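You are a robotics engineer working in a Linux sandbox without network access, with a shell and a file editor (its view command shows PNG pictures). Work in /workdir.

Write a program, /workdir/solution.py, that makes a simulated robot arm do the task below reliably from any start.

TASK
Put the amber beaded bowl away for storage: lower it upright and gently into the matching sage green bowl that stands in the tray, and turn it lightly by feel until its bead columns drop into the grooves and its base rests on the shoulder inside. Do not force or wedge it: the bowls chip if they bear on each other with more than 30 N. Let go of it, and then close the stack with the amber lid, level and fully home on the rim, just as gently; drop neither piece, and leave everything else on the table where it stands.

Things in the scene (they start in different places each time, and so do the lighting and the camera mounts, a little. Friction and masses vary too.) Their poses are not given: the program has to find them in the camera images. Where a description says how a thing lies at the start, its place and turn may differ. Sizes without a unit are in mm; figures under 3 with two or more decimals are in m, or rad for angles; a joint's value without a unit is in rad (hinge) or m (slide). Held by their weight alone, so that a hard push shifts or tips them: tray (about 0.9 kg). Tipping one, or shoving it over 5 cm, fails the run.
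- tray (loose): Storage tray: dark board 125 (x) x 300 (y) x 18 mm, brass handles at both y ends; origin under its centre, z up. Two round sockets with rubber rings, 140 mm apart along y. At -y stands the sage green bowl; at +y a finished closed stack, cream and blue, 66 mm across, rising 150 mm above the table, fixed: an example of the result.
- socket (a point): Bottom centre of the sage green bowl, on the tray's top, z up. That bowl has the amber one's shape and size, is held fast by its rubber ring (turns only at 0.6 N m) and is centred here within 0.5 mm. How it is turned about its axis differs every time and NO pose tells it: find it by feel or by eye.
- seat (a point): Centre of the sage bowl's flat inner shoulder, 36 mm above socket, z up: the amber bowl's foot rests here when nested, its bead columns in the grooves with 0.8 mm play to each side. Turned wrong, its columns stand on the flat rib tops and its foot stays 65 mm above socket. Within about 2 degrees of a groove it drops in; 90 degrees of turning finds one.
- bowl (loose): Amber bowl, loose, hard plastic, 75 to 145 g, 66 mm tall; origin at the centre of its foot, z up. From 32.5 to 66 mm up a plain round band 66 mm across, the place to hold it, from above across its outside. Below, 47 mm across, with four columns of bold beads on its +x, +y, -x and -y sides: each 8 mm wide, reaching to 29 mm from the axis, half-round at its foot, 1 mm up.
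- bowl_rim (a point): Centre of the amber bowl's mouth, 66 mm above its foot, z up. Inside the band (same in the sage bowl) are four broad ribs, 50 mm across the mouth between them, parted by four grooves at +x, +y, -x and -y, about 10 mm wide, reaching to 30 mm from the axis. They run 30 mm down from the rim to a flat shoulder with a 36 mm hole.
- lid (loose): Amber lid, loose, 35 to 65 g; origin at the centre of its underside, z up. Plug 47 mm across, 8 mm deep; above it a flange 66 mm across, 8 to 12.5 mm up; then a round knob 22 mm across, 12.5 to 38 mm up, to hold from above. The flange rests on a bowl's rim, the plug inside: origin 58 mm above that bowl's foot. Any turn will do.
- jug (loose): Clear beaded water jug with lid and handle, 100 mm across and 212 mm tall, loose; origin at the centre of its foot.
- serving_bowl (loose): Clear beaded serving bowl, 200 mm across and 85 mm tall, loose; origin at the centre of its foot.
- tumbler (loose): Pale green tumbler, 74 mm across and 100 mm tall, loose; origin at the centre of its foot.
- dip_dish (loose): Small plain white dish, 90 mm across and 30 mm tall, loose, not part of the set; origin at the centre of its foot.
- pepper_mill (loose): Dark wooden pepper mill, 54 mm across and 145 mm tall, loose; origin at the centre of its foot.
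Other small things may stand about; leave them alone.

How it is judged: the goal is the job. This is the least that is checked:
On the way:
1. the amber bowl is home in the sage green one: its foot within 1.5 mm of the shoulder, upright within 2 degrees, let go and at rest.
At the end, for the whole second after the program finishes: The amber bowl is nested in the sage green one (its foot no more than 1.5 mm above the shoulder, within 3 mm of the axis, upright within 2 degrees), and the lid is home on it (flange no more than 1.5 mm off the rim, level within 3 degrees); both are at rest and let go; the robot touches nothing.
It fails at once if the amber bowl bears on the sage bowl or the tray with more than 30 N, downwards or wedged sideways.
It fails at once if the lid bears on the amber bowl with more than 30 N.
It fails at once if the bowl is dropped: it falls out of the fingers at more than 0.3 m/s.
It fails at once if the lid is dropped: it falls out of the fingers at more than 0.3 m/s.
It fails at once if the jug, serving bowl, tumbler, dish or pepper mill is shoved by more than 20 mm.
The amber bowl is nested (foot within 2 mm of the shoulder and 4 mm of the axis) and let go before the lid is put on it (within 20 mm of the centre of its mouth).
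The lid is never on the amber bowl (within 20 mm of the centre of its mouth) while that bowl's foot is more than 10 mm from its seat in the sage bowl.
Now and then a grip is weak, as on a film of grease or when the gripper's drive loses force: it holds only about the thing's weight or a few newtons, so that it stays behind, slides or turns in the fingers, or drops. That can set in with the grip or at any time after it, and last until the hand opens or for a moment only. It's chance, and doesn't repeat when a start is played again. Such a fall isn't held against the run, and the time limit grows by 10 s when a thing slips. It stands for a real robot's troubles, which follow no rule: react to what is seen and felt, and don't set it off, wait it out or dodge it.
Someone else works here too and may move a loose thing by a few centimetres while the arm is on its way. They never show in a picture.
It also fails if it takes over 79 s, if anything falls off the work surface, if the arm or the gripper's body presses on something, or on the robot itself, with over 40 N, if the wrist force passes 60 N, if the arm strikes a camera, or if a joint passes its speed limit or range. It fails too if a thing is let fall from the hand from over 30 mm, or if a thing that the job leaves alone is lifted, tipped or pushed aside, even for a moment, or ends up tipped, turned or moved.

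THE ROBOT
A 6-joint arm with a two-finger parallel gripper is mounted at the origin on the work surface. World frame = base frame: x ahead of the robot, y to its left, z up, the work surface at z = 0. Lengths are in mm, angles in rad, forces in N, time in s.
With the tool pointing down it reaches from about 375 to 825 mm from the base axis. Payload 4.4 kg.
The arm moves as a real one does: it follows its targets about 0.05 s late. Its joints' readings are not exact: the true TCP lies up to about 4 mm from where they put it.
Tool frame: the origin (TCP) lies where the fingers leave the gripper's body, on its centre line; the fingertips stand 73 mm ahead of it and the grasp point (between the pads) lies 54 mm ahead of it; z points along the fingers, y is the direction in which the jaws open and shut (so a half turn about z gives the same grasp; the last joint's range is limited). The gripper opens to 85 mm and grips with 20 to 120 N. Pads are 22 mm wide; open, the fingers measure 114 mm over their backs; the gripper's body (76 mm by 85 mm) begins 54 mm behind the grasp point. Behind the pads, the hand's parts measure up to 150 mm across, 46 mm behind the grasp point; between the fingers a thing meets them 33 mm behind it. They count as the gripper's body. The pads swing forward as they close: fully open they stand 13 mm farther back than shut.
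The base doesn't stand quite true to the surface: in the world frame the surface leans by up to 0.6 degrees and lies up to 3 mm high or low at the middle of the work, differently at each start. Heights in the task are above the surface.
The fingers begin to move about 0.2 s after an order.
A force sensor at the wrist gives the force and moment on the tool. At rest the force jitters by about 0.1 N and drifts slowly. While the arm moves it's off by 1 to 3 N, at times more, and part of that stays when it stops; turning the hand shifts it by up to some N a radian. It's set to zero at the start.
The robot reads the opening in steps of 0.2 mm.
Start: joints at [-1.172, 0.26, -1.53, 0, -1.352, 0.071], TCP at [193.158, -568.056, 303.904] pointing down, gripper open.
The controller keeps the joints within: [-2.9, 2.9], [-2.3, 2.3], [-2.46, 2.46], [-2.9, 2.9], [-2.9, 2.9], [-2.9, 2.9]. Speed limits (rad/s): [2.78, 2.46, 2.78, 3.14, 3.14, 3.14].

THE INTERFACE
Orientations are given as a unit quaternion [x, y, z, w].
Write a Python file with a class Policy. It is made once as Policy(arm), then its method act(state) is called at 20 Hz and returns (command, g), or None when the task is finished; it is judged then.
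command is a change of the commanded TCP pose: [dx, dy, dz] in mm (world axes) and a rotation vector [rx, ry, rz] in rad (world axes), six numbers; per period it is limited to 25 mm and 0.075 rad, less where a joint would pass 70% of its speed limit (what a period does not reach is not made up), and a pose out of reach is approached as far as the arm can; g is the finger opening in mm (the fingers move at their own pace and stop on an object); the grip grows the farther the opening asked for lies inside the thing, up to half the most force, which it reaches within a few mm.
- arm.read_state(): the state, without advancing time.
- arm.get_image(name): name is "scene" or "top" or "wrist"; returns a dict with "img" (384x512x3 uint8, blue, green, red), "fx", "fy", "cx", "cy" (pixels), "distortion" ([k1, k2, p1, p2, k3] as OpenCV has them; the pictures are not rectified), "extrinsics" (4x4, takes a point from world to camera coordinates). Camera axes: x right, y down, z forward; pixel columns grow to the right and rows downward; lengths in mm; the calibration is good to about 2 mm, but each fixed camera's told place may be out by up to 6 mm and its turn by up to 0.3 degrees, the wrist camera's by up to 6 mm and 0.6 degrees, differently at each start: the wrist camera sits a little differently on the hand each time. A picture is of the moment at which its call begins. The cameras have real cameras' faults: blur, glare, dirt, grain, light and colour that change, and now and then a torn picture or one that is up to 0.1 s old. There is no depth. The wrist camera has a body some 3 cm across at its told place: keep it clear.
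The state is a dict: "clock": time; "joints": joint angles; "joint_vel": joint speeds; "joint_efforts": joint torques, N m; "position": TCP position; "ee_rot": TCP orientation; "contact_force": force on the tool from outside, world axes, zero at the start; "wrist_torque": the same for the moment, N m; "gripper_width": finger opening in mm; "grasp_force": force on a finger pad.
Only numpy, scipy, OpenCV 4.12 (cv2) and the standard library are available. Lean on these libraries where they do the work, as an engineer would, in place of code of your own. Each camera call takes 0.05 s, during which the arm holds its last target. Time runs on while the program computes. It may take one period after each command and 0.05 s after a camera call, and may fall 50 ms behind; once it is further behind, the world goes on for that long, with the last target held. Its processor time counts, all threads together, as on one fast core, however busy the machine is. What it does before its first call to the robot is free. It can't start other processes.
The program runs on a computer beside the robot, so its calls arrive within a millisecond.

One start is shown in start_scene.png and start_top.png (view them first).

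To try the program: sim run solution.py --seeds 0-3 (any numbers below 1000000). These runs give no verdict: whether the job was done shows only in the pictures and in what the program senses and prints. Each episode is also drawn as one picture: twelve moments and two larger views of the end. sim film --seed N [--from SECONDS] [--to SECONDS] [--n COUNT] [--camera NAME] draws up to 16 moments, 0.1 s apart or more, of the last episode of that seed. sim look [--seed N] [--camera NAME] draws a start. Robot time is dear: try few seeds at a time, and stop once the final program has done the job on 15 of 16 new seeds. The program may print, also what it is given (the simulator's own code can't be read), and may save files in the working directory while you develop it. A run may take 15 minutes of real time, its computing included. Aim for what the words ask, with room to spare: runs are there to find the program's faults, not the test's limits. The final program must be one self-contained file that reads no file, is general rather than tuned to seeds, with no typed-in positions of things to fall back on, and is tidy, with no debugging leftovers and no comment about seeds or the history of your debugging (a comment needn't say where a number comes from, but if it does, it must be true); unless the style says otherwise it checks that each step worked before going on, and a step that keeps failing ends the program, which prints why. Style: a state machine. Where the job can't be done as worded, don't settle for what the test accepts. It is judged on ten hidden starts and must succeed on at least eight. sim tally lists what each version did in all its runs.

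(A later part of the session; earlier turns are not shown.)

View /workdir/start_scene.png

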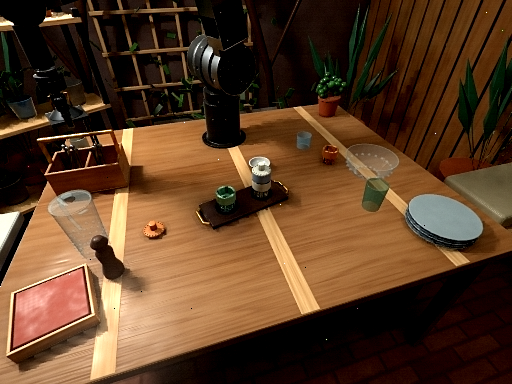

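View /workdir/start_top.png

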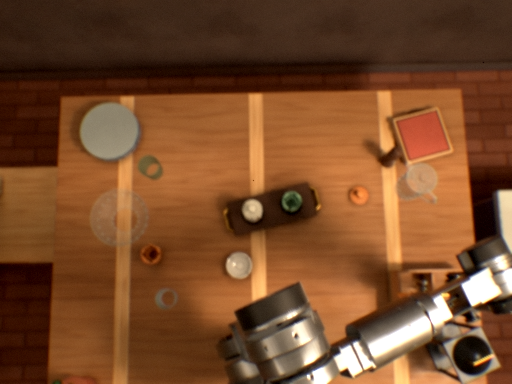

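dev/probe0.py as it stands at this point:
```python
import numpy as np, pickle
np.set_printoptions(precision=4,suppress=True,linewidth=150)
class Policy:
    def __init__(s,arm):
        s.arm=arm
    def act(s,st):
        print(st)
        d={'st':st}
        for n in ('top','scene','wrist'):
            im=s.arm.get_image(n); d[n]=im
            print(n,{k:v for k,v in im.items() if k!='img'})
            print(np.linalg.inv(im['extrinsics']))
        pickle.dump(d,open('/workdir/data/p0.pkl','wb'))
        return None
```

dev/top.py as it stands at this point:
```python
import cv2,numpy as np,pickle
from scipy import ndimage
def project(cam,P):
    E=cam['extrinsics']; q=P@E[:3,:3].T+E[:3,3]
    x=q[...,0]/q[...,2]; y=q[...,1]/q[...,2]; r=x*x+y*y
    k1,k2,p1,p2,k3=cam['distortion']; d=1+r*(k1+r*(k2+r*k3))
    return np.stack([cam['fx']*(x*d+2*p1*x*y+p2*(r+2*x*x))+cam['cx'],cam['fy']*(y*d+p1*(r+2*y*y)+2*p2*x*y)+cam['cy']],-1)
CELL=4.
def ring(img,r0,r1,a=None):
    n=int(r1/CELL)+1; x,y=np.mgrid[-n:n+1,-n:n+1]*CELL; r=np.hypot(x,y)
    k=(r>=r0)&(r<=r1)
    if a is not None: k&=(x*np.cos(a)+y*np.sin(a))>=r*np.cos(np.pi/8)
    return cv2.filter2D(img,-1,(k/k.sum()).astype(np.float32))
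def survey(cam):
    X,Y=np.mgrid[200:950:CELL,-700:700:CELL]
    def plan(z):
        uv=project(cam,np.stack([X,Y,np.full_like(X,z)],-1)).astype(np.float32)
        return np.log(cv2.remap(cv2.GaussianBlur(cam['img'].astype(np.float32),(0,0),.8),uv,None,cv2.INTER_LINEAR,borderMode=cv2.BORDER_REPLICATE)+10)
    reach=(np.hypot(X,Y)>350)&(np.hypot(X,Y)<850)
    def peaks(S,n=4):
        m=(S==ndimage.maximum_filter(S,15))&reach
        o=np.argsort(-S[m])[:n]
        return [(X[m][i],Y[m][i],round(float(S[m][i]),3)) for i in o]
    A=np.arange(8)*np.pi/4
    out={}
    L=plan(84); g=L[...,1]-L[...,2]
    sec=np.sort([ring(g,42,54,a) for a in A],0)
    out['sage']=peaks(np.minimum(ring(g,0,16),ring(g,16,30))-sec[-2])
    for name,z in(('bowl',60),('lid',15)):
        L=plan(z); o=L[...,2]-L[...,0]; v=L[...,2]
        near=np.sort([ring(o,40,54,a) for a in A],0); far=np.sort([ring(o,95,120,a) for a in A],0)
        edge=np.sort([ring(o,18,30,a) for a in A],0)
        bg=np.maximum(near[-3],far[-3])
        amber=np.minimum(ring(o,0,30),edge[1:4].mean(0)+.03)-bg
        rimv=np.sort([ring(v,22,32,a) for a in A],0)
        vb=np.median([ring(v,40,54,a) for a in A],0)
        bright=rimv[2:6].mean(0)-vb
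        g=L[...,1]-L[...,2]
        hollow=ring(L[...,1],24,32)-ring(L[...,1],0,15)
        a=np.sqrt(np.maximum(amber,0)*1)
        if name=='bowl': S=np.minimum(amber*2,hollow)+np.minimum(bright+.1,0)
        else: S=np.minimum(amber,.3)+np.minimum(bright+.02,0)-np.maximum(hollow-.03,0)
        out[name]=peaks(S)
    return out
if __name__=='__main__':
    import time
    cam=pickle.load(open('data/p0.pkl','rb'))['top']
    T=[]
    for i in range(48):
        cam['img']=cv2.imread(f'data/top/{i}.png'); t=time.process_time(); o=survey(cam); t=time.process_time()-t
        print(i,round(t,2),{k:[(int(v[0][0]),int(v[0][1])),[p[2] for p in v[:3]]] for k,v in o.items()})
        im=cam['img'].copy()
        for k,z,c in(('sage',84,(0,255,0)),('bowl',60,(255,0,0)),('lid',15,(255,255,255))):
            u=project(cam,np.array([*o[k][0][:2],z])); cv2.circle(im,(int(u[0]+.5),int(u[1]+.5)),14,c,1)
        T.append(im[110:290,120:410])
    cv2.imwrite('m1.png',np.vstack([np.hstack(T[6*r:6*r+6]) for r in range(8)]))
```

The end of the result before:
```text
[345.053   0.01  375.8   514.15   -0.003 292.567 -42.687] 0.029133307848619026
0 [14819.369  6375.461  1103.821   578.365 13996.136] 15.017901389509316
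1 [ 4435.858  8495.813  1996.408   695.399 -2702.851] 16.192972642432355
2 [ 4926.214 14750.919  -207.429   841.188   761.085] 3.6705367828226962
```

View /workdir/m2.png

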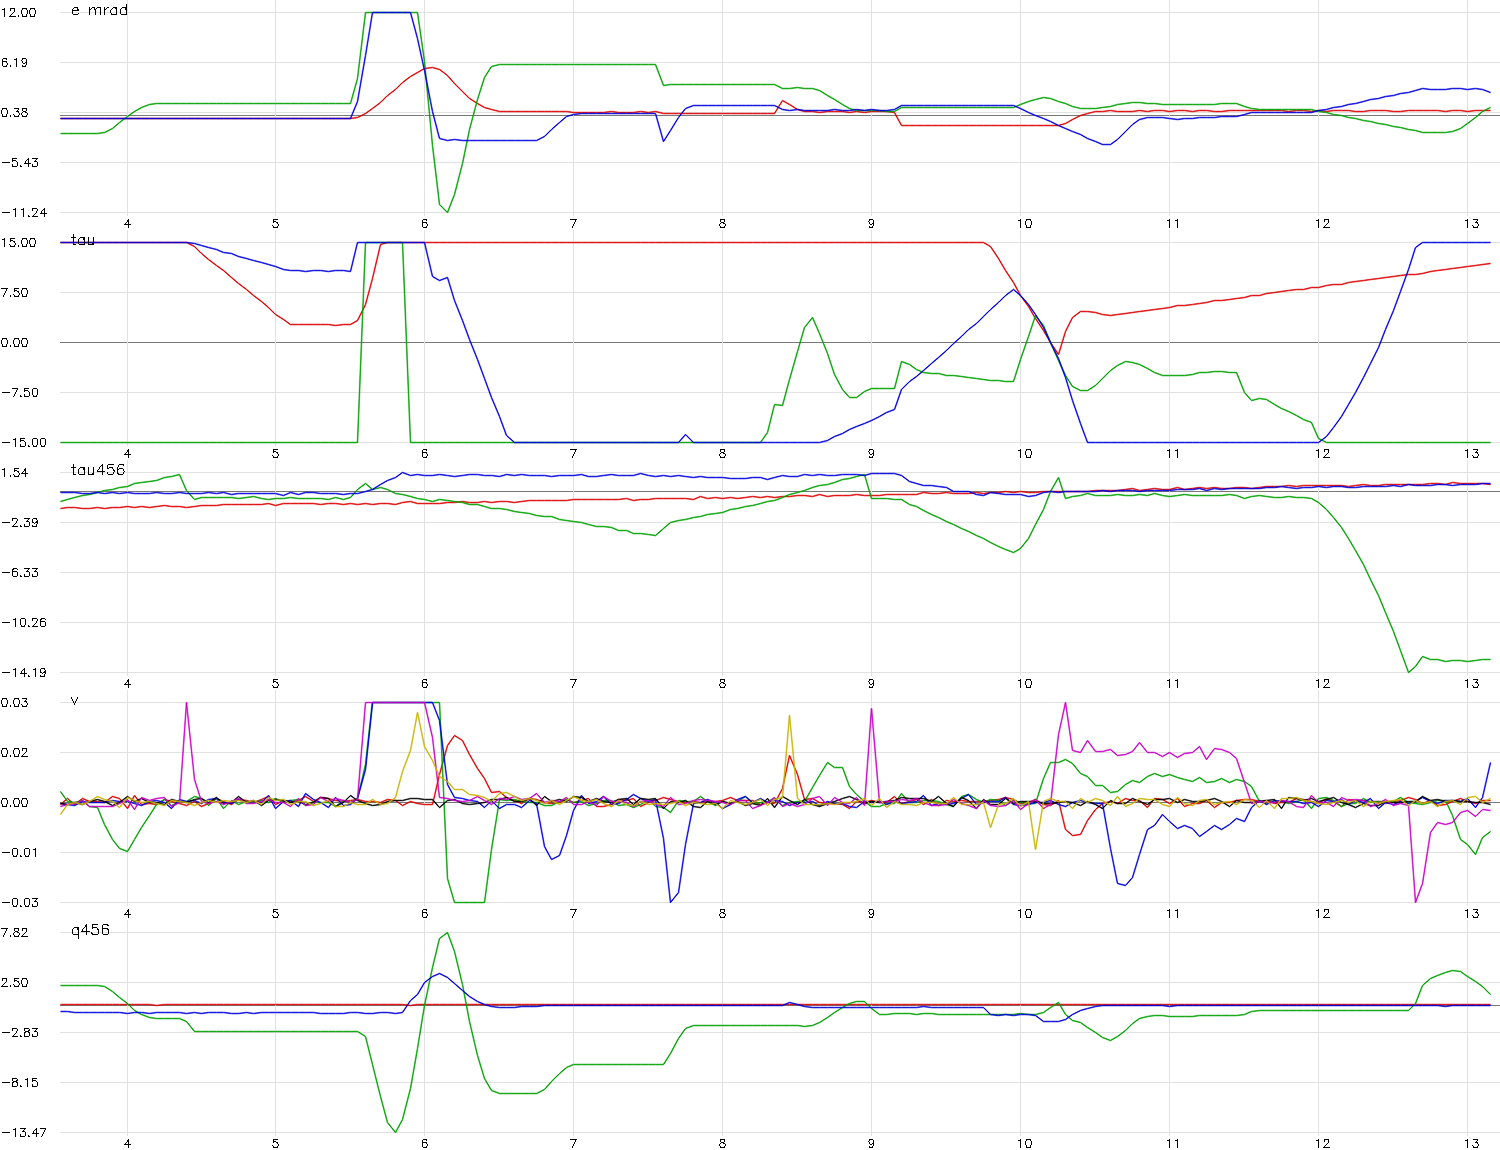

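```bash
cd /workdir; cat > dev/geo.py <<'E'
import cv2,numpy as np,pickle,sys
sys.path.insert(0,'dev')
from top import project
from scipy.optimize import least_squares
top,o,D,log=pickle.load(open('data/p1_696.pkl','rb'))
def samp(im,P):
    uv=project(im,P).astype(np.float32); return cv2.remap(im['img'].astype(np.float32),uv,None,cv2.INTER_CUBIC)
def circ(im,c,R=33.1):
    a=np.linspace(0,2*np.pi,120,endpoint=False); n=np.c_[np.cos(a),np.sin(a),0*a]
    for w in (5,3,2,1.5):
        s=np.arange(-w,w+.01,.1); V=samp(im,c+n[:,None]*(R+s)[None,:,None])
        V=cv2.GaussianBlur(np.log(V.clip(0)+10),(0,0),2,sigmaY=.3); V=np.dstack([V.mean(2),3*(V[...,2]-V[...,0])]);g=np.linalg.norm(np.gradient(V,axis=1),axis=2)
        uv=project(im,c+n*(R+s[g.argmax(1)])[:,None])
        def f(c):
            p=project(im,c+n*R); d=project(im,c+n*(R+1))-p; return ((p-uv)*d).sum(1)/np.linalg.norm(d,axis=1)
        c=least_squares(f,c,loss='cauchy',f_scale=.5).x
    return c
def back(im,u,v,z):
    T=np.linalg.inv(im['extrinsics']); d=T[:3,:3]@[(u-im['cx'])/im['fx'],(v-im['cy'])/im['fy'],1]; return T[:3,3]+d*(z-T[2,3])/d[2]
O=[]
for i,u,v,z in[(1,273,131,12),(4,278,97,84),(9,266,108,66),(2,272,227,12),(7,280,207,84),(10,271,220,66)]:
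    im=D[i][2]; c=circ(im,back(im,u,v,z)); print(c)
    X,Y=np.mgrid[-36:36:.12,-36:36:.12]; R=samp(im,c+np.dstack([X,Y,0*X])).clip(0,255).astype(np.uint8)
    for r in (25,30,33):
        for a in np.arange(0,360,5): cv2.circle(R,(int(300+r/.12*np.cos(np.radians(a))+.5),int(300+r/.12*np.sin(np.radians(a))+.5)),1,(255,0,0),-1)
    O.append(R)
cv2.imwrite('m1.png',np.vstack([np.hstack(O[:3]),np.hstack(O[3:])]))
E
python3 dev/geo.py
```

View /workdir/m1.png

```text
[ 484.98882842 -238.50092664   12.59533999]
[707.55311215 -59.12406665  80.32741467]
[466.96177645 307.99946494  63.90268193]
[ 485.95571263 -238.80440638   13.15021535]
[707.37018357 -59.39156818  81.07173699]
[467.19486604 308.46634389  66.39272951]
```

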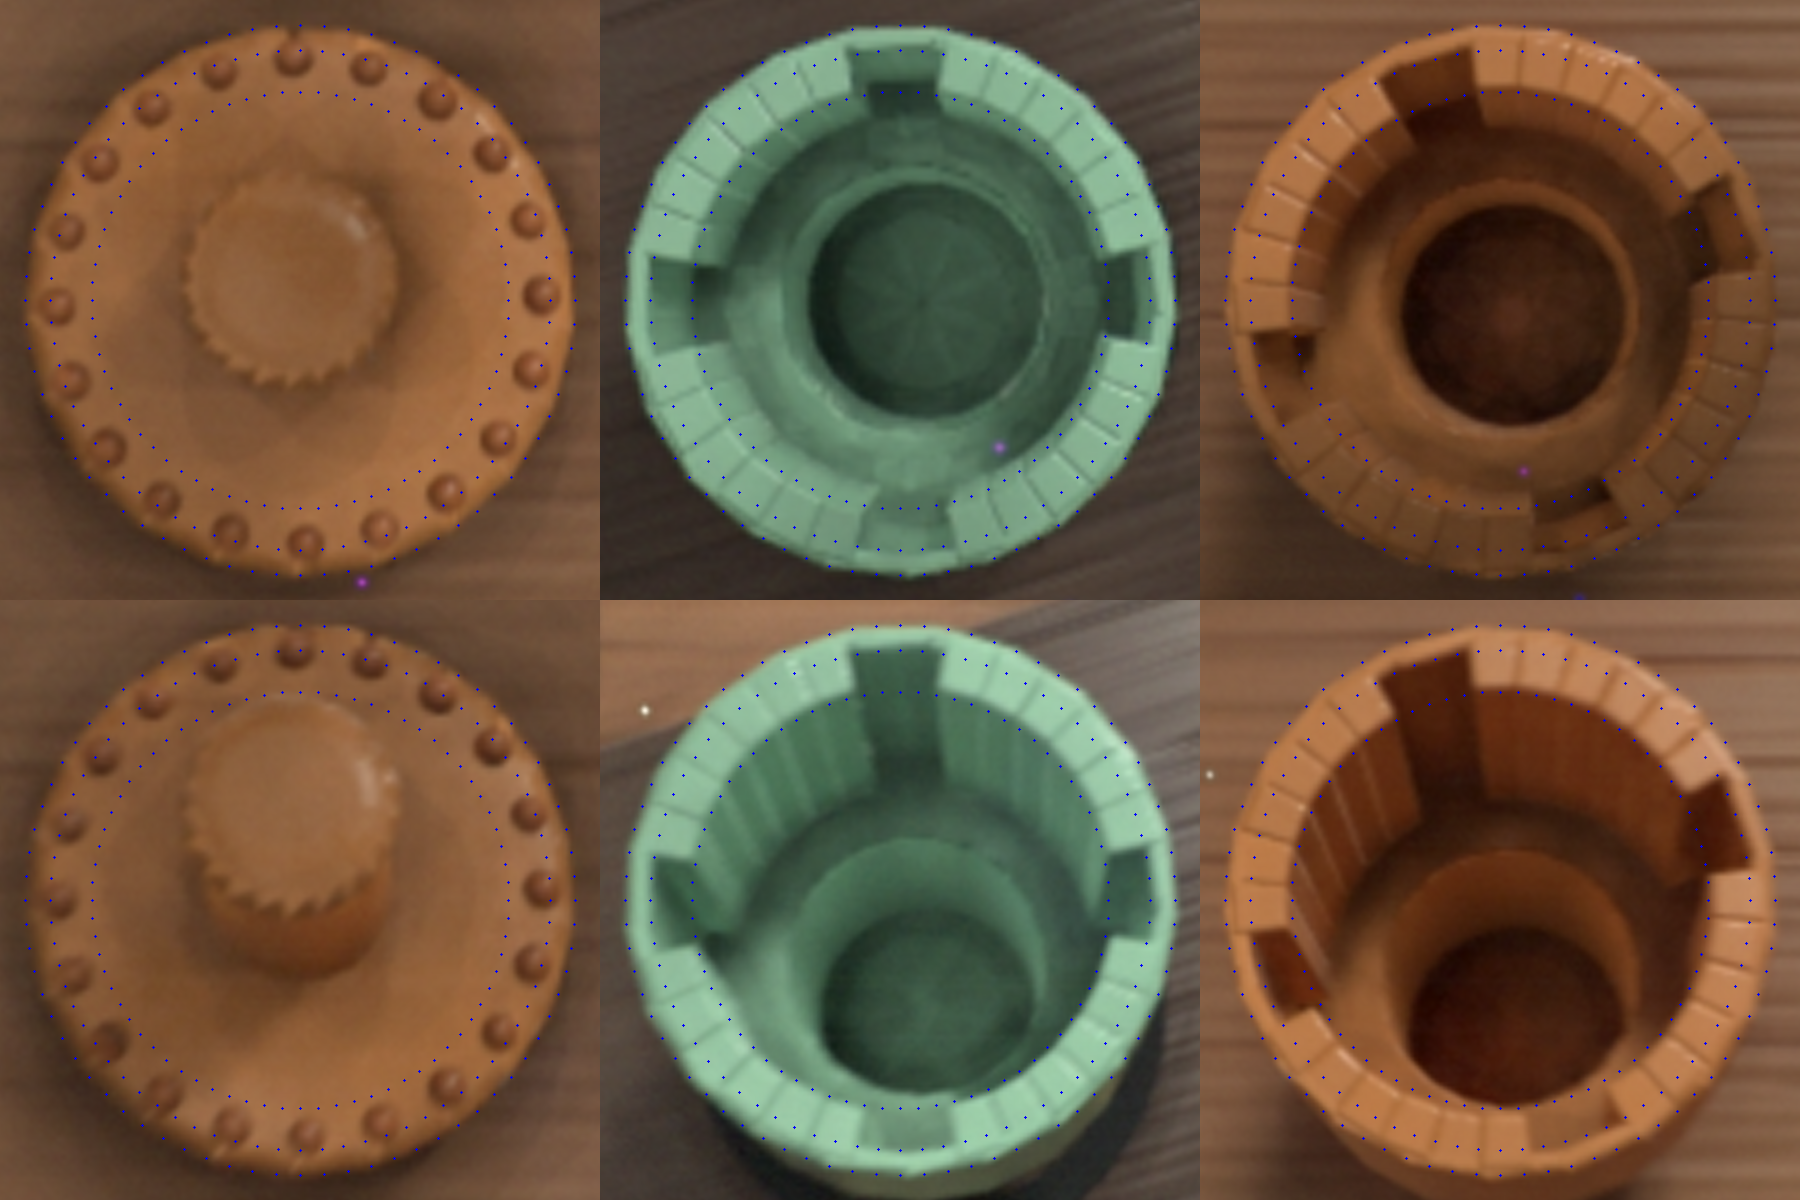

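```bash
cd /workdir; cat > dev/vision.py <<'E'
from dataclasses import dataclass

import cv2
import numpy as np
from scipy import ndimage
from scipy.optimize import least_squares
from scipy.spatial.transform import Rotation

cv2.setNumThreads(1)

UP = np.array([0.0, 0.0, 1.0])


def rot(vector):
    return cv2.Rodrigues(np.asarray(vector, float))[0]


def heading(angle):
    angle = np.asarray(angle, float)
    return np.stack([np.cos(angle), np.sin(angle), np.zeros_like(angle)], -1)


def pose(R=np.eye(3), p=(0, 0, 0)):
    T = np.eye(4)
    T[:3, :3], T[:3, 3] = R, p
    return T


def apply(T, points):
    return points @ T[:3, :3].T + T[:3, 3]


def yaw_of(T):
    return np.arctan2(T[1, 0], T[0, 0])


def wrap(angle, period=2 * np.pi):
    return (angle + period / 2) % period - period / 2


@dataclass
class Outline:
    """The edges of a piece's top face, in a frame at that face's centre."""
    points: np.ndarray
    normals: np.ndarray   # pointing off the face
    rings: tuple          # radii of its round edges
    period: float         # turn after which it looks the same
    marks: np.ndarray     # which points tell its turn


def bowl_outline():
    half = np.radians(11)
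    points, normals, marks = [], [], []

    def add(p, n, mark):
        points.append(p), normals.append(n), marks.append(np.full(len(p), mark))

    for groove in np.arange(4) * np.pi / 2:
        a = heading(groove + np.radians(np.arange(3.75, 90, 7.5)))
        add(32.8 * a, a, False)
        a = heading(groove + np.radians(np.linspace(15, 75, 10)))
        add(25 * a, -a, False)
        a = heading(groove + np.radians([-6, 0, 6]))
        add(30 * a, -a, True)
        for side in (-1, 1):
            r = np.array([[26.2], [27.0], [27.8], [28.6]])
            add(r * heading(groove + side * half), np.tile(heading(groove + side * (half - np.pi / 2)), (4, 1)), True)
    return Outline(np.vstack(points), np.vstack(normals), (33, 25), np.pi / 2, np.hstack(marks))


def lid_outline():
    edge = heading(np.radians(np.arange(0, 360, 6)))
    beads = 29.3 * heading(np.radians(np.arange(0, 360, 18))) + 0.5 * UP
    around = heading(np.radians(np.arange(0, 360, 18)[:, None] + [60, 120, 180, 240, 300]))
    points = np.vstack([32.8 * edge, (beads[:, None] + 2.1 * around).reshape(-1, 3)])
    normals = np.vstack([edge, -around.reshape(-1, 3)])
    return Outline(points, normals, (33,), np.pi / 10, np.arange(len(points)) >= len(edge))


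BOWL_TOP, LID_TOP = bowl_outline(), lid_outline()


class View:
    """One picture, with the pose of the camera that took it."""

    def __init__(self, shot, correction=np.eye(4)):
        self.shot = shot
        self.image = shot["img"].astype(np.float32)
        self.camera = np.linalg.inv(shot["extrinsics"]) @ correction
        self.to_camera = np.linalg.inv(self.camera)

    def project(self, points):
        s = self.shot
        q = apply(self.to_camera, points)
        x, y = q[..., 0] / q[..., 2], q[..., 1] / q[..., 2]
        k1, k2, p1, p2, k3 = s["distortion"]
        r = x * x + y * y
        d = 1 + r * (k1 + r * (k2 + r * k3))
        return np.stack([s["fx"] * (x * d + 2 * p1 * x * y + p2 * (r + 2 * x * x)) + s["cx"],
                         s["fy"] * (y * d + p1 * (r + 2 * y * y) + 2 * p2 * x * y) + s["cy"]], -1)

    def log_colours(self, points):
        """Logarithms of blue, green and red at a 2-D array of world points."""
        pixels = self.project(points).astype(np.float32)
        colours = cv2.remap(self.image, pixels, None, cv2.INTER_CUBIC, borderMode=cv2.BORDER_REPLICATE)
        return np.log(np.maximum(colours, 0) + 12)

    def contrast(self, points):
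        """Brightness and two hue channels, in which shadows count for little."""
        mix = np.array([[0.3, 0.4, 0.3], [-1.5, 0, 1.5], [0, -1, 1]], np.float32)
        return cv2.transform(self.log_colours(points), mix)


@dataclass
class Sighting:
    pose: np.ndarray      # of the top face's centre, z up
    support: float        # share of the outline found in the picture
    marked: float         # the same for the grooves or beads alone
    colour: np.ndarray    # log colour of the top face


def propose(view, outline, centre, reach, count):
    """Rough poses of an outline on the level plane through centre, within reach of it."""
    n = int(reach) + 38
    x, y = np.mgrid[-n:n + 1, -n:n + 1].astype(float)
    plan = cv2.GaussianBlur(view.contrast(centre + np.dstack([x, y, 0 * x])), (0, 0), 0.8)
    gx, gy = cv2.Sobel(plan, -1, 0, 1, scale=1 / 8), cv2.Sobel(plan, -1, 1, 0, scale=1 / 8)
    xx, yy, xy = (np.einsum("ijk,ijk->ij", a, b) for a, b in ((gx, gx), (gy, gy), (gx, gy)))
    strength = xx + yy + max(4 * float(np.median(xx + yy)), 2e-4)
    cos2, sin2 = (xx - yy) / strength, 2 * xy / strength     # edge direction, as a doubled angle

    kx, ky = np.mgrid[-37:38, -37:38]
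    ring = sum(np.exp(-0.5 * (np.hypot(kx, ky) - r) ** 2) for r in outline.rings)
    angle = 2 * np.arctan2(ky, kx)
    roundness = cv2.filter2D(cos2, -1, ring * np.cos(angle)) + cv2.filter2D(sin2, -1, ring * np.sin(angle))
    peaks = np.argwhere((roundness == ndimage.maximum_filter(roundness, 11)) & (np.hypot(x, y) <= reach))
    peaks = peaks[np.argsort(-roundness[tuple(peaks.T)])[:3 * count]]

    turns = np.arange(0, outline.period, np.radians(2))
    scales = np.array([0.96, 0.98, 1, 1.02, 1.04])
    shifts = np.array([a + 1j * b for a in range(-2, 3) for b in range(-2, 3)])
    spin = np.exp(1j * turns)[:, None]
    edges = (outline.points @ [1, 1j, 0]) * spin
    facing = ((outline.normals @ [1, 1j, 0]) * spin) ** 2
    field = np.dstack([cos2, sin2])

    def match(spots, which):
        where = np.stack([spots.imag, spots.real], -1).astype(np.float32).reshape(-1, spots.shape[-1], 2)
        f = cv2.remap(field, where, None, cv2.INTER_LINEAR).reshape(*spots.shape, 2)
        return (f[..., 0] * facing[which].real + f[..., 1] * facing[which].imag).mean(-1)

    found = []
    for i, j in peaks:
        spot, k, scale = i + 1j * j, 0, 1.0
        for _ in range(2):
            k = match(spot + scale * edges, slice(None)).argmax()
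            scores = match(spot + shifts[:, None, None] * 0.7 + scales[:, None] * edges[k], k)
            a, b = np.unravel_index(scores.argmax(), scores.shape)
            spot, scale = spot + 0.7 * shifts[a], scales[b]
        eye = view.camera[:3, 3]
        p = eye + (centre + [spot.real - n, spot.imag - n, 0] - eye) / scale
        found.append((scores.max(), pose(rot(turns[k] * UP), p)))
    return [T for _, T in sorted(found, key=lambda f: -f[0])[:count]]


def fit(view, outline, start, lean=0.005, windows=(2.0, 1.4, 1.0, 1.0), seen=None):
    """Pull an outline onto the picture's edges; lean is how far it is expected to tilt from start."""
    seen = np.ones(len(outline.points), bool) if seen is None else seen
    points, normals, marks = outline.points[seen], outline.normals[seen], outline.marks[seen]
    along = np.cross(UP, normals)
    slack = np.array([20, 20, 20, lean, lean, 0.3, 0.15])    # position, turn, bleeding of the edges
    x = np.zeros(7)

    def placed(x):
        return start @ pose(rot(x[3:6]), x[:3])

    for window in windows:
        T = placed(x)
        steps = np.arange(-window - 0.6, window + 0.61, 0.15)
        line = points[:, None] + steps[:, None] * normals[:, None]
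        profile = sum(view.contrast(apply(T, line + s * along[:, None])) for s in (-0.5, 0, 0.5)) / 3
        slope = np.linalg.norm(ndimage.gaussian_filter1d(profile, 1.7, axis=1, order=1, mode="nearest"), axis=2) / 0.15
        peak = np.zeros(slope.shape, bool)
        peak[:, 3:-3] = (slope[:, 3:-3] >= slope[:, 2:-4]) & (slope[:, 3:-3] > slope[:, 4:-2])
        k = np.clip((peak * slope * np.exp(-0.5 * (steps / window) ** 2)).argmax(1), 1, len(steps) - 2)
        rows = np.arange(len(k))
        before, top, after = slope[rows, k - 1], slope[rows, k], slope[rows, k + 1]
        offset = steps[k] + 0.075 * np.clip((before - after) / np.minimum(before - 2 * top + after, -1e-9), -1, 1)
        weight = peak[rows, k] * top / (top + 0.08)
        target = view.project(apply(T, points + offset[:, None] * normals))
        base = view.project(apply(T, points))
        across = (view.project(apply(T, points + along)) - base)[:, ::-1] * [1, -1]
        across /= (across * (view.project(apply(T, points + normals)) - base)).sum(1, keepdims=True)

        def gaps(x):
            return ((view.project(apply(placed(x), points + x[6] * normals)) - target) * across).sum(1)

        for _ in range(3):
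            gap = gaps(x)
            J = np.stack([(gaps(x + 1e-4 * e) - gap) / 1e-4 for e in np.eye(7)], 1)
            w = weight / np.sqrt(1 + (gap / (0.25 * window)) ** 2) / 0.2
            x = x - np.linalg.lstsq(np.vstack([J * w[:, None], np.diag(1 / slack)]), np.r_[gap * w, x / slack], rcond=None)[0]
    good = (np.abs(gaps(x)) < 0.35) & (weight > 0.3)
    T = placed(x)
    colour = np.median(view.log_colours(apply(T, (points - 1.5 * normals)[None, ~marks]))[0], 0)
    s = Sighting(T, good.mean(), good[marks].mean(), colour)
    s.x = x; s.dbg = (target, good, gaps(x))
    return s
E
cat > dev/t1.py <<'E'
import sys,pickle,time; sys.path.insert(0,'dev')
from vision import *
np.set_printoptions(precision=2,suppress=True,linewidth=170)
top,o,D,log=pickle.load(open('data/p1_696.pkl','rb'))
C=[];O=[]
for tag,st,im in D:
    v=View(im); z={'lid':12.5,'bowl':66,'sage':84}[tag]; ol=LID_TOP if tag=='lid' else BOWL_TOP
    t=time.process_time(); P=propose(v,ol,np.array([*o[tag][0][:2],z]),130,3); t1=time.process_time()
    S=[fit(v,ol,T) for T in P]; t2=time.process_time(); s=S[0]
    s2=fit(v,ol,s.pose,lean=.2)
    other=LID_TOP if tag!='lid' else BOWL_TOP
    S2=[fit(v,other,T) for T in propose(v,other,np.array([*o[tag][0][:2],78-z]),130,3)]
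    print(tag,s.pose[:3,3],round(np.degrees(wrap(yaw_of(s.pose),ol.period)),2),s.x[6].round(2),np.array([(a.support,a.marked) for a in S+S2]).ravel(),s.colour,'%.3f %.3f'%(t1-t,t2-t1),np.degrees(s2.pose[:2,2]))
    if tag=='sage': C.append((v.camera,apply(v.to_camera,s.pose[:3,3])))
def f(x):
    return np.r_[np.concatenate([(apply(T@pose(rot(x[3:6]),x[:3]),c)-x[6:9])/[.15,.15,.5] for T,c in C]),x[:3]/3,x[3:6]/.006]
r=least_squares(f,np.r_[np.zeros(6),700,-60,80]); print(r.x[:3],np.degrees(r.x[3:6]),r.x[6:]); print(r.fun[:-6].reshape(-1,3)*[.15,.15,.5])
E
OMP_NUM_THREADS=1 python3 dev/t1.py
```

```text
lid [ 484.93 -238.85   13.18] 1.26 0.01 [0.74 0.71 0.23 0.17 0.29 0.28 0.42 0.52 0.28 0.25 0.21 0.2 ] [4.23 4.68 5.05] 0.047 0.041 [ 0.69 -1.63]
lid [ 485.11 -238.61   12.41] 1.37 -0.05 [0.91 0.9  0.38 0.38 0.33 0.31 0.58 0.43 0.32 0.39 0.46 0.55] [4.18 4.64 5.05] 0.036 0.039 [ 0.29 -0.06]
lid [ 485.43 -238.83   12.65] 1.39 0.01 [0.76 0.75 0.41 0.35 0.35 0.35 0.58 0.41 0.44 0.43 0.33 0.36] [4.15 4.6  5.  ] 0.036 0.042 [ 0.36 -0.29]
sage [707.62 -59.01  84.04] 1.29 -0.06 [0.89 0.91 0.33 0.32 0.31 0.27 0.39 0.24 0.28 0.26 0.22 0.21] [5.03 5.21 4.97] 0.033 0.033 [-1.57 -1.03]
sage [707.54 -58.9   83.54] 1.28 -0.21 [0.95 0.95 0.35 0.39 0.31 0.43 0.47 0.29 0.23 0.23 0.27 0.27] [5.05 5.24 4.99] 0.034 0.036 [-1.24 -0.09]
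sage [713.38 -59.63  83.96] 1.15 -0.11 [0.93 0.93 0.41 0.52 0.33 0.32 0.42 0.24 0.28 0.25 0.29 0.25] [4.93 5.12 4.87] 0.034 0.040 [1.  1.5]
sage [705.16 -64.49  83.02] 1.24 -0.07 [0.85 0.77 0.36 0.27 0.36 0.36 0.3  0.28 0.29 0.33 0.3  0.27] [5.06 5.23 4.99] 0.038 0.043 [0.61 0.07]
sage [707.77 -59.17  82.86] 1.17 -0.07 [0.88 0.89 0.32 0.41 0.47 0.59 0.31 0.31 0.26 0.22 0.25 0.25] [5.15 5.32 5.08] 0.034 0.037 [-0.72  0.07]
bowl [467.17 308.18  66.77] 18.25 -0.11 [0.9  1.   0.35 0.52 0.2  0.23 0.39 0.4  0.39 0.36 0.33 0.33] [4.35 4.79 5.17] 0.032 0.036 [-0.56 -0.66]
bowl [467.24 308.29  66.85] 18.4 -0.24 [0.89 0.86 0.43 0.5  0.33 0.41 0.4  0.46 0.41 0.42 0.41 0.44] [4.15 4.6  4.98] 0.035 0.034 [0.23 1.75]
bowl [467.96 308.43  68.17] 18.29 -0.1 [0.86 0.82 0.46 0.5  0.42 0.43 0.47 0.37 0.37 0.34 0.39 0.4 ] [4.49 4.91 5.28] 0.035 0.039 [-0.6  -0.55]
[ 3.91 -2.1  -0.46] [0.07 0.06 0.14] [709.98 -63.23  83.37]
[[ 0.1  -0.07  0.58]
 [-0.04  0.05  0.09]
 [-0.08  0.09  0.46]
 [-0.11 -0.06 -0.47]
 [ 0.12 -0.01 -0.66]]
```

```bash
cd /workdir; cat > dev/overhead.py <<'E'
class Overhead:
    """Rough places of the pieces, from the fixed camera above the table."""
    CELL = 4.0

    def __init__(self, view):
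        self.view = view
        self.x, self.y = np.mgrid[150:900:self.CELL, -750:750:self.CELL]
        radius = np.hypot(self.x, self.y)
        self.allowed = (radius > REACH[0]) & (radius < REACH[1])

    def plan(self, height):
        return self.view.log_colours(np.dstack([self.x, self.y, np.full_like(self.x, height)]))

    def ring(self, image, inner, outer, direction=None):
        """Mean of the image over a ring, or over an eighth of one, around every cell."""
        n = int(outer / self.CELL)
        x, y = np.mgrid[-n:n + 1, -n:n + 1] * self.CELL
        r = np.hypot(x, y)
        kernel = (r >= inner) & (r <= outer)
        if direction is not None:
            kernel &= x * np.cos(direction) + y * np.sin(direction) >= r * np.cos(np.pi / 8)
        return cv2.filter2D(image, -1, (kernel / kernel.sum()).astype(np.float32))

    def sectors(self, image, inner, outer):
        return np.sort([self.ring(image, inner, outer, a) for a in np.arange(8) * np.pi / 4], 0)

    def best(self, score, height, count):
        peaks = (score == ndimage.maximum_filter(score, 25)) & self.allowed
        order = np.argsort(-score[peaks])[:count]
        self.sc = score[peaks][order]
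        return [np.array([self.x[peaks][i], self.y[peaks][i], height]) for i in order]

    def sage_bowls(self):
        plan = self.plan(SAGE_RIM)
        green = plan[..., 1] - plan[..., 2]
        inside = np.minimum(self.ring(green, 0, 16), self.ring(green, 16, 30))
        return self.best(inside - self.sectors(green, 42, 54)[-2], SAGE_RIM, 3)

    def tray_direction(self, sage):
        """Direction from the sage bowl to the finished stack: that in which the dark board runs."""
        angles = np.radians(np.arange(0, 360, 2.0))
        u, v = (a.reshape(-1, 1) for a in np.meshgrid(np.arange(-60, 210, 10), [-52, -44, 44, 52]))
        board = [sage[0], sage[1], TRAY_TOP] + u * heading(angles)[:, None] + v * heading(angles + np.pi / 2)[:, None]
        return angles[self.view.log_colours(board)[..., 2].mean(1).argmin()]

    def amber_pieces(self, height, hollow, sage, stack):
        """Likely places of the bowl (hollow) or the lid: round patches more orange than a clear table around."""
        plan = self.plan(height)
        orange, green, red = plan[..., 2] - plan[..., 0], plan[..., 1], plan[..., 2]
        around = np.maximum(self.sectors(orange, 40, 54)[-3], self.sectors(orange, 95, 120)[-3])
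        amber = np.minimum(self.ring(orange, 0, 30), self.sectors(orange, 18, 30)[1:4].mean(0) + 0.03) - around
        bright = self.sectors(red, 22, 32)[2:6].mean(0) - self.sectors(red, 40, 54)[3:5].mean(0)
        pit = self.ring(green, 24, 32) - self.ring(green, 0, 15)
        detail = np.abs(cv2.GaussianBlur(green, (0, 0), 1.2) - cv2.GaussianBlur(green, (0, 0), 4))
        busy = self.sectors(detail, 55, 85)[2:5].mean(0)
        if hollow:
            score = np.minimum(np.minimum(2 * amber, pit), 0.35) + np.minimum(bright + 0.1, 0) - 4 * busy
        else:
            score = np.minimum(amber, 0.2) + np.minimum(bright + 0.02, 0) - np.maximum(pit - 0.05, 0) - 3 * busy
        for share in (-0.3, 0.5, 1.3):
            x, y, _ = sage + share * (stack - sage)
            score[np.hypot(self.x - x, self.y - y) < 80] = -9
        return self.best(score, height, 4)
E
cat > dev/t2.py <<'E'
import sys,pickle,time; sys.path.insert(0,'dev')
from vision import *
REACH=(360,840);SAGE_RIM=84;TRAY_TOP=18
exec(open('dev/overhead.py').read())
cam=pickle.load(open('data/p0.pkl','rb'))['top']
T=[]
for i in range(48):
    cam['img']=cv2.imread(f'data/top/{i}.png'); t=time.process_time()
    v=View(cam); v.image=cv2.GaussianBlur(v.image,(0,0),.8); O=Overhead(v); g=O.sage_bowls()[0]; st=g+140*heading(O.tray_direction(g))
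    b=O.amber_pieces(60,True,g,st); sb=O.sc; l=O.amber_pieces(15,False,g,st); sl=O.sc
    k=[np.linalg.norm((a-b[0])[:2])>60 for a in l]; l=[a for a,c in zip(l,k) if c]; sl=sl[k]
    print(i,round(time.process_time()-t,2),sb.round(2),sl.round(2))
    im=cam['img'].copy()
    for p,c in((g,(0,255,0)),(st,(0,255,255)),(b[0],(255,0,0)),(l[0],(255,255,255))):
        u=v.project(p); cv2.circle(im,(int(u[0]+.5),int(u[1]+.5)),14,c,1)
    T.append(im[110:290,120:410])
cv2.imwrite('m1.png',np.vstack([np.hstack(T[6*r:6*r+6]) for r in range(8)]))
E
OMP_NUM_THREADS=1 python3 dev/t2.py
```

View /workdir/m1.png

```text
0 0.42 [0.26 0.11 0.06 0.01] [0.05 0.01 0.01]
1 0.43 [ 0.3   0.06  0.01 -0.02] [ 0.16  0.   -0.01]
2 0.41 [0.27 0.09 0.09 0.07] [0.1  0.03 0.03 0.02]
3 0.41 [ 0.29  0.17 -0.03 -0.03] [ 0.16 -0.   -0.  ]
4 0.41 [ 0.28  0.02  0.01 -0.01] [ 0.16 -0.01 -0.02 -0.02]
5 0.41 [ 0.3   0.1   0.   -0.01] [ 0.12 -0.01 -0.02]
6 0.42 [0.26 0.04 0.03 0.01] [0.11 0.01 0.01]
7 0.43 [ 0.29  0.18  0.   -0.01] [ 0.17 -0.01 -0.01]
8 0.43 [0.29 0.24 0.08 0.01] [ 0.15 -0.   -0.01 -0.01]
9 0.43 [ 0.29  0.01 -0.   -0.  ] [ 0.08  0.07  0.06 -0.  ]
10 0.44 [0.24 0.12 0.02 0.02] [0.16 0.02 0.01]
11 0.44 [-0.   -0.01 -0.01 -0.02] [ 0.13  0.02 -0.  ]
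12 0.43 [0.25 0.18 0.13 0.05] [0.08 0.06 0.02]
13 0.41 [ 0.29  0.07 -0.   -0.  ] [ 0.09  0.01 -0.  ]
14 0.45 [0.29 0.2  0.06 0.03] [ 0.16  0.   -0.  ]
15 0.44 [ 0.28  0.07  0.03 -0.01] [ 0.16  0.03 -0.   -0.  ]
16 0.43 [ 0.27  0.1  -0.   -0.  ] [0.03 0.01 0.01]
17 0.41 [ 0.3  -0.01 -0.01 -0.02] [ 0.17  0.02 -0.02 -0.02]
18 0.42 [ 0.21  0.04  0.02 -0.01] [ 0.01  0.01 -0.   -0.  ]
19 0.43 [0.29 0.17 0.09 0.03] [ 0.16  0.09 -0.  ]
20 0.42 [0.29 0.26 0.11 0.06] [ 0.16  0.   -0.01]
21 0.41 [0.28 0.21 0.19 0.09] [0.16 0.02 0.01 0.  ]
22 0.37 [0.27 0.08 0.06 0.01] [0.16 0.13 0.03]
23 0.38 [0.29 0.03 0.01 0.01] [ 0.12 -0.01 -0.01]
24 0.39 [0.26 0.14 0.   0.  ] [0.06 0.02 0.01]
25 0.39 [ 0.25  0.04  0.   -0.01] [ 0.15 -0.01 -0.01 -0.01]
26 0.4 [0.29 0.04 0.01 0.  ] [ 0.16  0.05 -0.  ]
27 0.39 [ 0.3   0.08  0.02 -0.01] [ 0.13  0.01 -0.01 -0.02]
28 0.39 [0.28 0.09 0.01 0.  ] [ 0.13  0.01  0.01 -0.  ]
29 0.4 [0.26 0.23 0.03 0.02] [0.14 0.12 0.07 0.01]
30 0.39 [0.23 0.08 0.02 0.02] [0.09 0.08 0.02 0.02]
31 0.4 [0.28 0.27 0.12 0.09] [0.16 0.   0.  ]
32 0.41 [0.29 0.03 0.02 0.01] [0.07 0.01 0.  ]
33 0.44 [0.27 0.03 0.03 0.01] [0.11 0.01 0.  ]
34 0.43 [0.26 0.13 0.12 0.  ] [ 0.07  0.05  0.01 -0.  ]
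35 0.46 [ 0.28  0.06 -0.   -0.01] [ 0.15  0.01 -0.01]
36 0.45 [0.2  0.09 0.03 0.01] [0.11 0.02 0.01 0.01]
37 0.45 [0.19 0.11 0.08 0.02] [0.06 0.04 0.02]
38 0.44 [ 0.29  0.18 -0.   -0.01] [0.12 0.02 0.01 0.01]
39 0.45 [0.28 0.07 0.02 0.01] [0.12 0.02 0.01]
40 0.44 [ 0.29  0.03 -0.01 -0.01] [ 0.16 -0.01 -0.01 -0.01]
41 0.45 [0.23 0.   0.   0.  ] [ 0.09  0.   -0.   -0.01]
42 0.45 [0.26 0.18 0.15 0.09] [0.11 0.02 0.  ]
43 0.41 [0.29 0.04 0.01 0.  ] [0.15 0.02 0.   0.  ]
44 0.42 [ 0.3   0.11 -0.01 -0.01] [ 0.14 -0.   -0.01]
45 0.42 [0.28 0.1  0.05 0.02] [ 0.08  0.   -0.  ]
46 0.42 [0.27 0.12 0.05 0.01] [ 0.16 -0.01 -0.01]
47 0.41 [ 0.25  0.08  0.04 -0.  ] [ 0.14  0.   -0.   -0.01]
```

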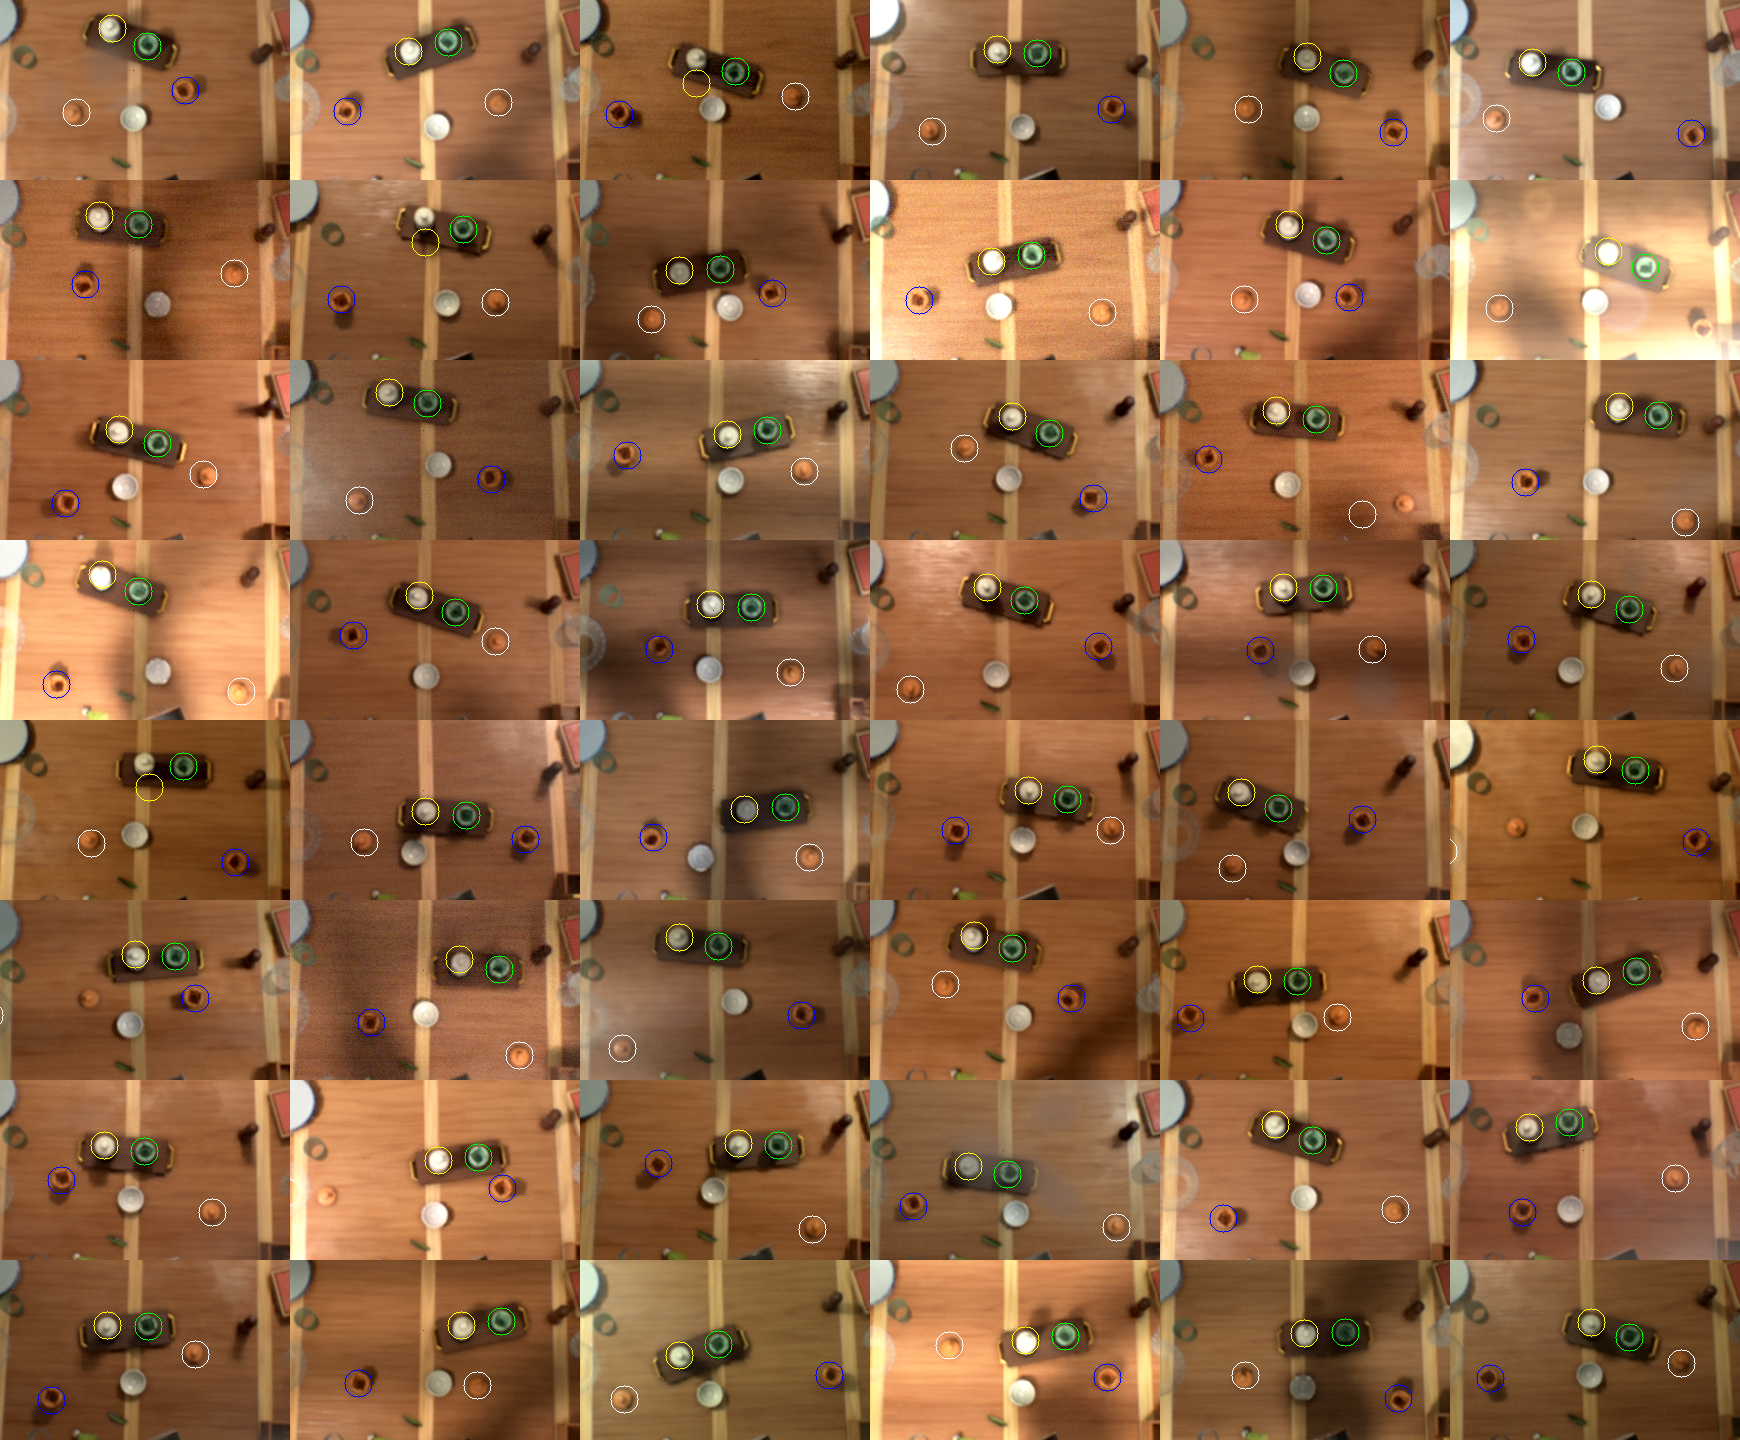

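```bash
cd /workdir; python3 - <<'E'
s=open('dev/overhead.py').read()
a=s.index("        return angles[self.view"); b=s.index("    def amber_pieces")
s=s[:a]+'''        spot = np.vstack([r * heading(np.arange(8) * np.pi / 4) for r in (10, 20)])
        lid = [sage[0], sage[1], STACK_LID] + SOCKETS_APART * heading(angles)[:, None] + spot
        dark = np.minimum(self.view.log_colours(board)[..., 2], 9)
        dark = np.percentile(dark, 75, axis=1)
        return angles[(self.view.log_colours(lid)[..., 1].mean(1) - 1.5 * dark).argmax()]

'''+s[b:]
s=s.replace("        dark = np.minimum(self.view.log_colours(board)[..., 2], 9)\n        dark = np.percentile(dark, 75, axis=1)","        dark = np.percentile(self.view.log_colours(board)[..., 2], 75, axis=1)")
s=s.replace("that in which the dark board runs.","the dark board runs that way, with a pale lid on it.")
open('dev/overhead.py','w').write(s)
E
cat > dev/t3.py <<'E'
import sys,pickle,time; sys.path.insert(0,'dev')
from vision import *
REACH=(360,840);SAGE_RIM=84;TRAY_TOP=18;STACK_LID=130;SOCKETS_APART=140
exec(open('dev/overhead.py').read())
cam=pickle.load(open('data/p0.pkl','rb'))['top']
fix={16:(1404-1160+120,503-360+110),18:(240+120,692-540+110),24:(89+120,840-720+110),30:(89+120,998-900+110),34:(1340-1160+120,1015-900+110),37:(327-290+120,1195-1080+110),28:None}
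fix[28]=(1232-1160+120,868-720+110); fix[29]=(1516-1450+120,828-720+110); fix[24]=(91+120,843-720+110)
FE=[]
for i in range(48):
    cam['img']=cv2.imread(f'data/top/{i}.png')
    v=View(cam); v.image=cv2.GaussianBlur(v.image,(0,0),.8); O=Overhead(v); g=O.sage_bowls()[0]; d=O.tray_direction(g); st=g+140*heading(d)
    b=O.amber_pieces(60,True,g,st)[0]; l=[a for a in O.amber_pieces(15,False,g,st) if np.linalg.norm((a-b)[:2])>60][0]
    if i in fix:
        uv=v.project(np.dstack([O.x,O.y,O.x*0+15])); k=np.linalg.norm(uv-fix[i],axis=2).argmin(); l=np.array([O.x.flat[k],O.y.flat[k],15])
    if i==11: b=np.array([335,-370,60])
    print(i,int(np.degrees(d)),b[:2],l[:2],end=' | ')
    FE.append((g,st,b,l))
pickle.dump(FE,open('data/labels.pkl','wb'))
E
python3 dev/t3.py
cat > dev/t4.py <<'E'
import sys,pickle,time; sys.path.insert(0,'dev')
from vision import *
REACH=(360,840);SAGE_RIM=84;TRAY_TOP=18;STACK_LID=130;SOCKETS_APART=140
exec(open('dev/overhead.py').read())
cam=pickle.load(open('data/p0.pkl','rb'))['top']
R={}
for i,(g,st,b,l) in enumerate(pickle.load(open('data/labels.pkl','rb'))):
    cam['img']=cv2.imread(f'data/top/{i}.png')
    v=View(cam); v.image=cv2.GaussianBlur(v.image,(0,0),.8); O=Overhead(v)
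    plan=O.plan(15); green=plan[...,1]
    A=np.arange(8)*np.pi/4
    detail = np.abs(cv2.GaussianBlur(green, (0, 0), 1.2) - cv2.GaussianBlur(green, (0, 0), 4))
    busy = O.sectors(detail, 55, 85)[2:5].mean(0)
    def con(f):
        e=np.sort([O.ring(f,16,29,a)-O.ring(f,38,50,a) for a in A],0)[1:4].mean(0)
        far=O.ring(f,0,29)-O.sectors(f,115,140)[3:6].mean(0)
        return np.minimum(e,far)
    o=con(plan[...,2]-plan[...,0]); r=con(plan[...,2]); c=con(np.log(np.maximum(np.exp(plan[...,2])-np.exp(plan[...,0]),1)+10))
    ok=O.allowed&(np.hypot(O.x-b[0],O.y-b[1])>70)
    for share in (-0.3, 0.5, 1.3):
        x, y, _ = g + share * (st - g); ok&=np.hypot(O.x - x, O.y - y) > 80
    near=np.hypot(O.x-l[0],O.y-l[1])
    for name,S in dict(c=c,cb=np.minimum(c,.25)-2*busy,oc=np.minimum(np.minimum(o,c),.2)-2*busy,oc1=np.minimum(np.minimum(o,c+.05),.2)-1.5*busy,ocr=np.minimum(np.minimum(o,r+.08),.2)-2*busy,oc2=np.minimum(o,.15)+np.minimum(c,.15)-3*busy).items():
        R.setdefault(name,[]).append(S[near<20].max()-S[ok&(near>60)].max())
for k,m in R.items(): m=np.array(m); print(k,np.argsort(m)[:7],np.sort(m)[:7].round(3),np.median(m))
E
OMP_NUM_THREADS=1 python3 dev/t4.py
```

```text
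0 66 [ 530. -158.] [462. 230.] | 1 106 [462. 290.] [ 494. -242.] | 2 74 [450. 354.] [ 514. -266.] | 3 90 [ 462. -350.] [394. 278.] | 4 68 [ 382. -318.] [474. 186.] | 5 80 [ 378. -346.] [442. 338.] | 6 82 [486. 194.] [ 526. -334.] | 7 72 [434. 310.] [ 422. -230.] | 8 94 [ 450. -178.] [366. 246.] | 9 100 [430. 318.] [ 386. -322.] | 10 72 [ 438. -170.] [438. 202.] | 11 68 [ 335 -370] [406. 326.] | 12 78 [350. 262.] [ 450. -222.] | 13 80 [ 430. -210.] [362. 254.] | 14 100 [518. 326.] [ 462. -298.] | 15 68 [ 362. -282.] [550. 166.] | 16 84 [502. 322.] [ 346. -366.] | 17 86 [422. 226.] [ 282. -330.] | 18 68 [346. 290.] [ 314. -350.] | 19 70 [518. 270.] [ 498. -230.] | 20 88 [466. 214.] [ 386. -246.] | 21 72 [ 474. -306.] [330. 354.] | 22 92 [462. 142.] [ 470. -254.] | 23 70 [502. 242.] [ 402. -294.] | 24 88 [ 350. -326.] [422. 178.] | 25 84 [ 430. -326.] [426. 238.] | 26 96 [438. 234.] [ 370. -314.] | 27 78 [462. 194.] [ 466. -354.] | 28 68 [ 498. -214.] [334. 242.] | 29 80 [ 418. -366.] [478. 266.] | 30 94 [ 502. -190.] [514. 186.] | 31 82 [422. 206.] [ 306. -310.] | 32 82 [ 442. -278.] [334. 350.] | 33 78 [ 502. -210.] [562. 234.] | 34 94 [438. 382.] [ 450. -142.] | 35 104 [506. 194.] [ 406. -370.] | 36 82 [498. 278.] [ 386. -254.] | 37 98 [ 466. -250.] [454. 370.] | 38 92 [558. 218.] [ 326. -322.] | 39 80 [410. 338.] [ 334. -370.] | 40 72 [366. 266.] [ 398. -334.] | 41 100 [386. 238.] [ 510. -302.] | 42 92 [362. 310.] [ 522. -194.] | 43 104 [418. 250.] [ 414. -166.] | 44 108 [ 442. -378.] [366. 342.] | 45 98 [ 434. -334.] [558. 222.] | 46 92 [ 362. -334.] [450. 198.] | 47 72 [438. 350.] [ 490. -322.] | c [18 30 16 45 38 37 19] [-0.258 -0.222 -0.221 -0.153 -0.121 -0.095 -0.078] 0.070176564
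cb [18 37  3 45 46  5 14] [-0.099 -0.067  0.024  0.027  0.038  0.042  0.051] 0.15046035
oc [37 18 16  9 30 45  0] [-0.031 -0.005  0.012  0.035  0.035  0.042  0.045] 0.13376707
oc1 [16 37 18 30 45 29  9] [-0.018 -0.011 -0.01  -0.     0.009  0.018  0.018] 0.11644267
ocr [37 16 18 11  0 30  9] [-0.023 -0.009 -0.008  0.028  0.031  0.036  0.037] 0.12424265
oc2 [37 18 45 16 30  9  5] [-0.086 -0.028  0.053  0.06   0.074  0.076  0.099] 0.19733322
```

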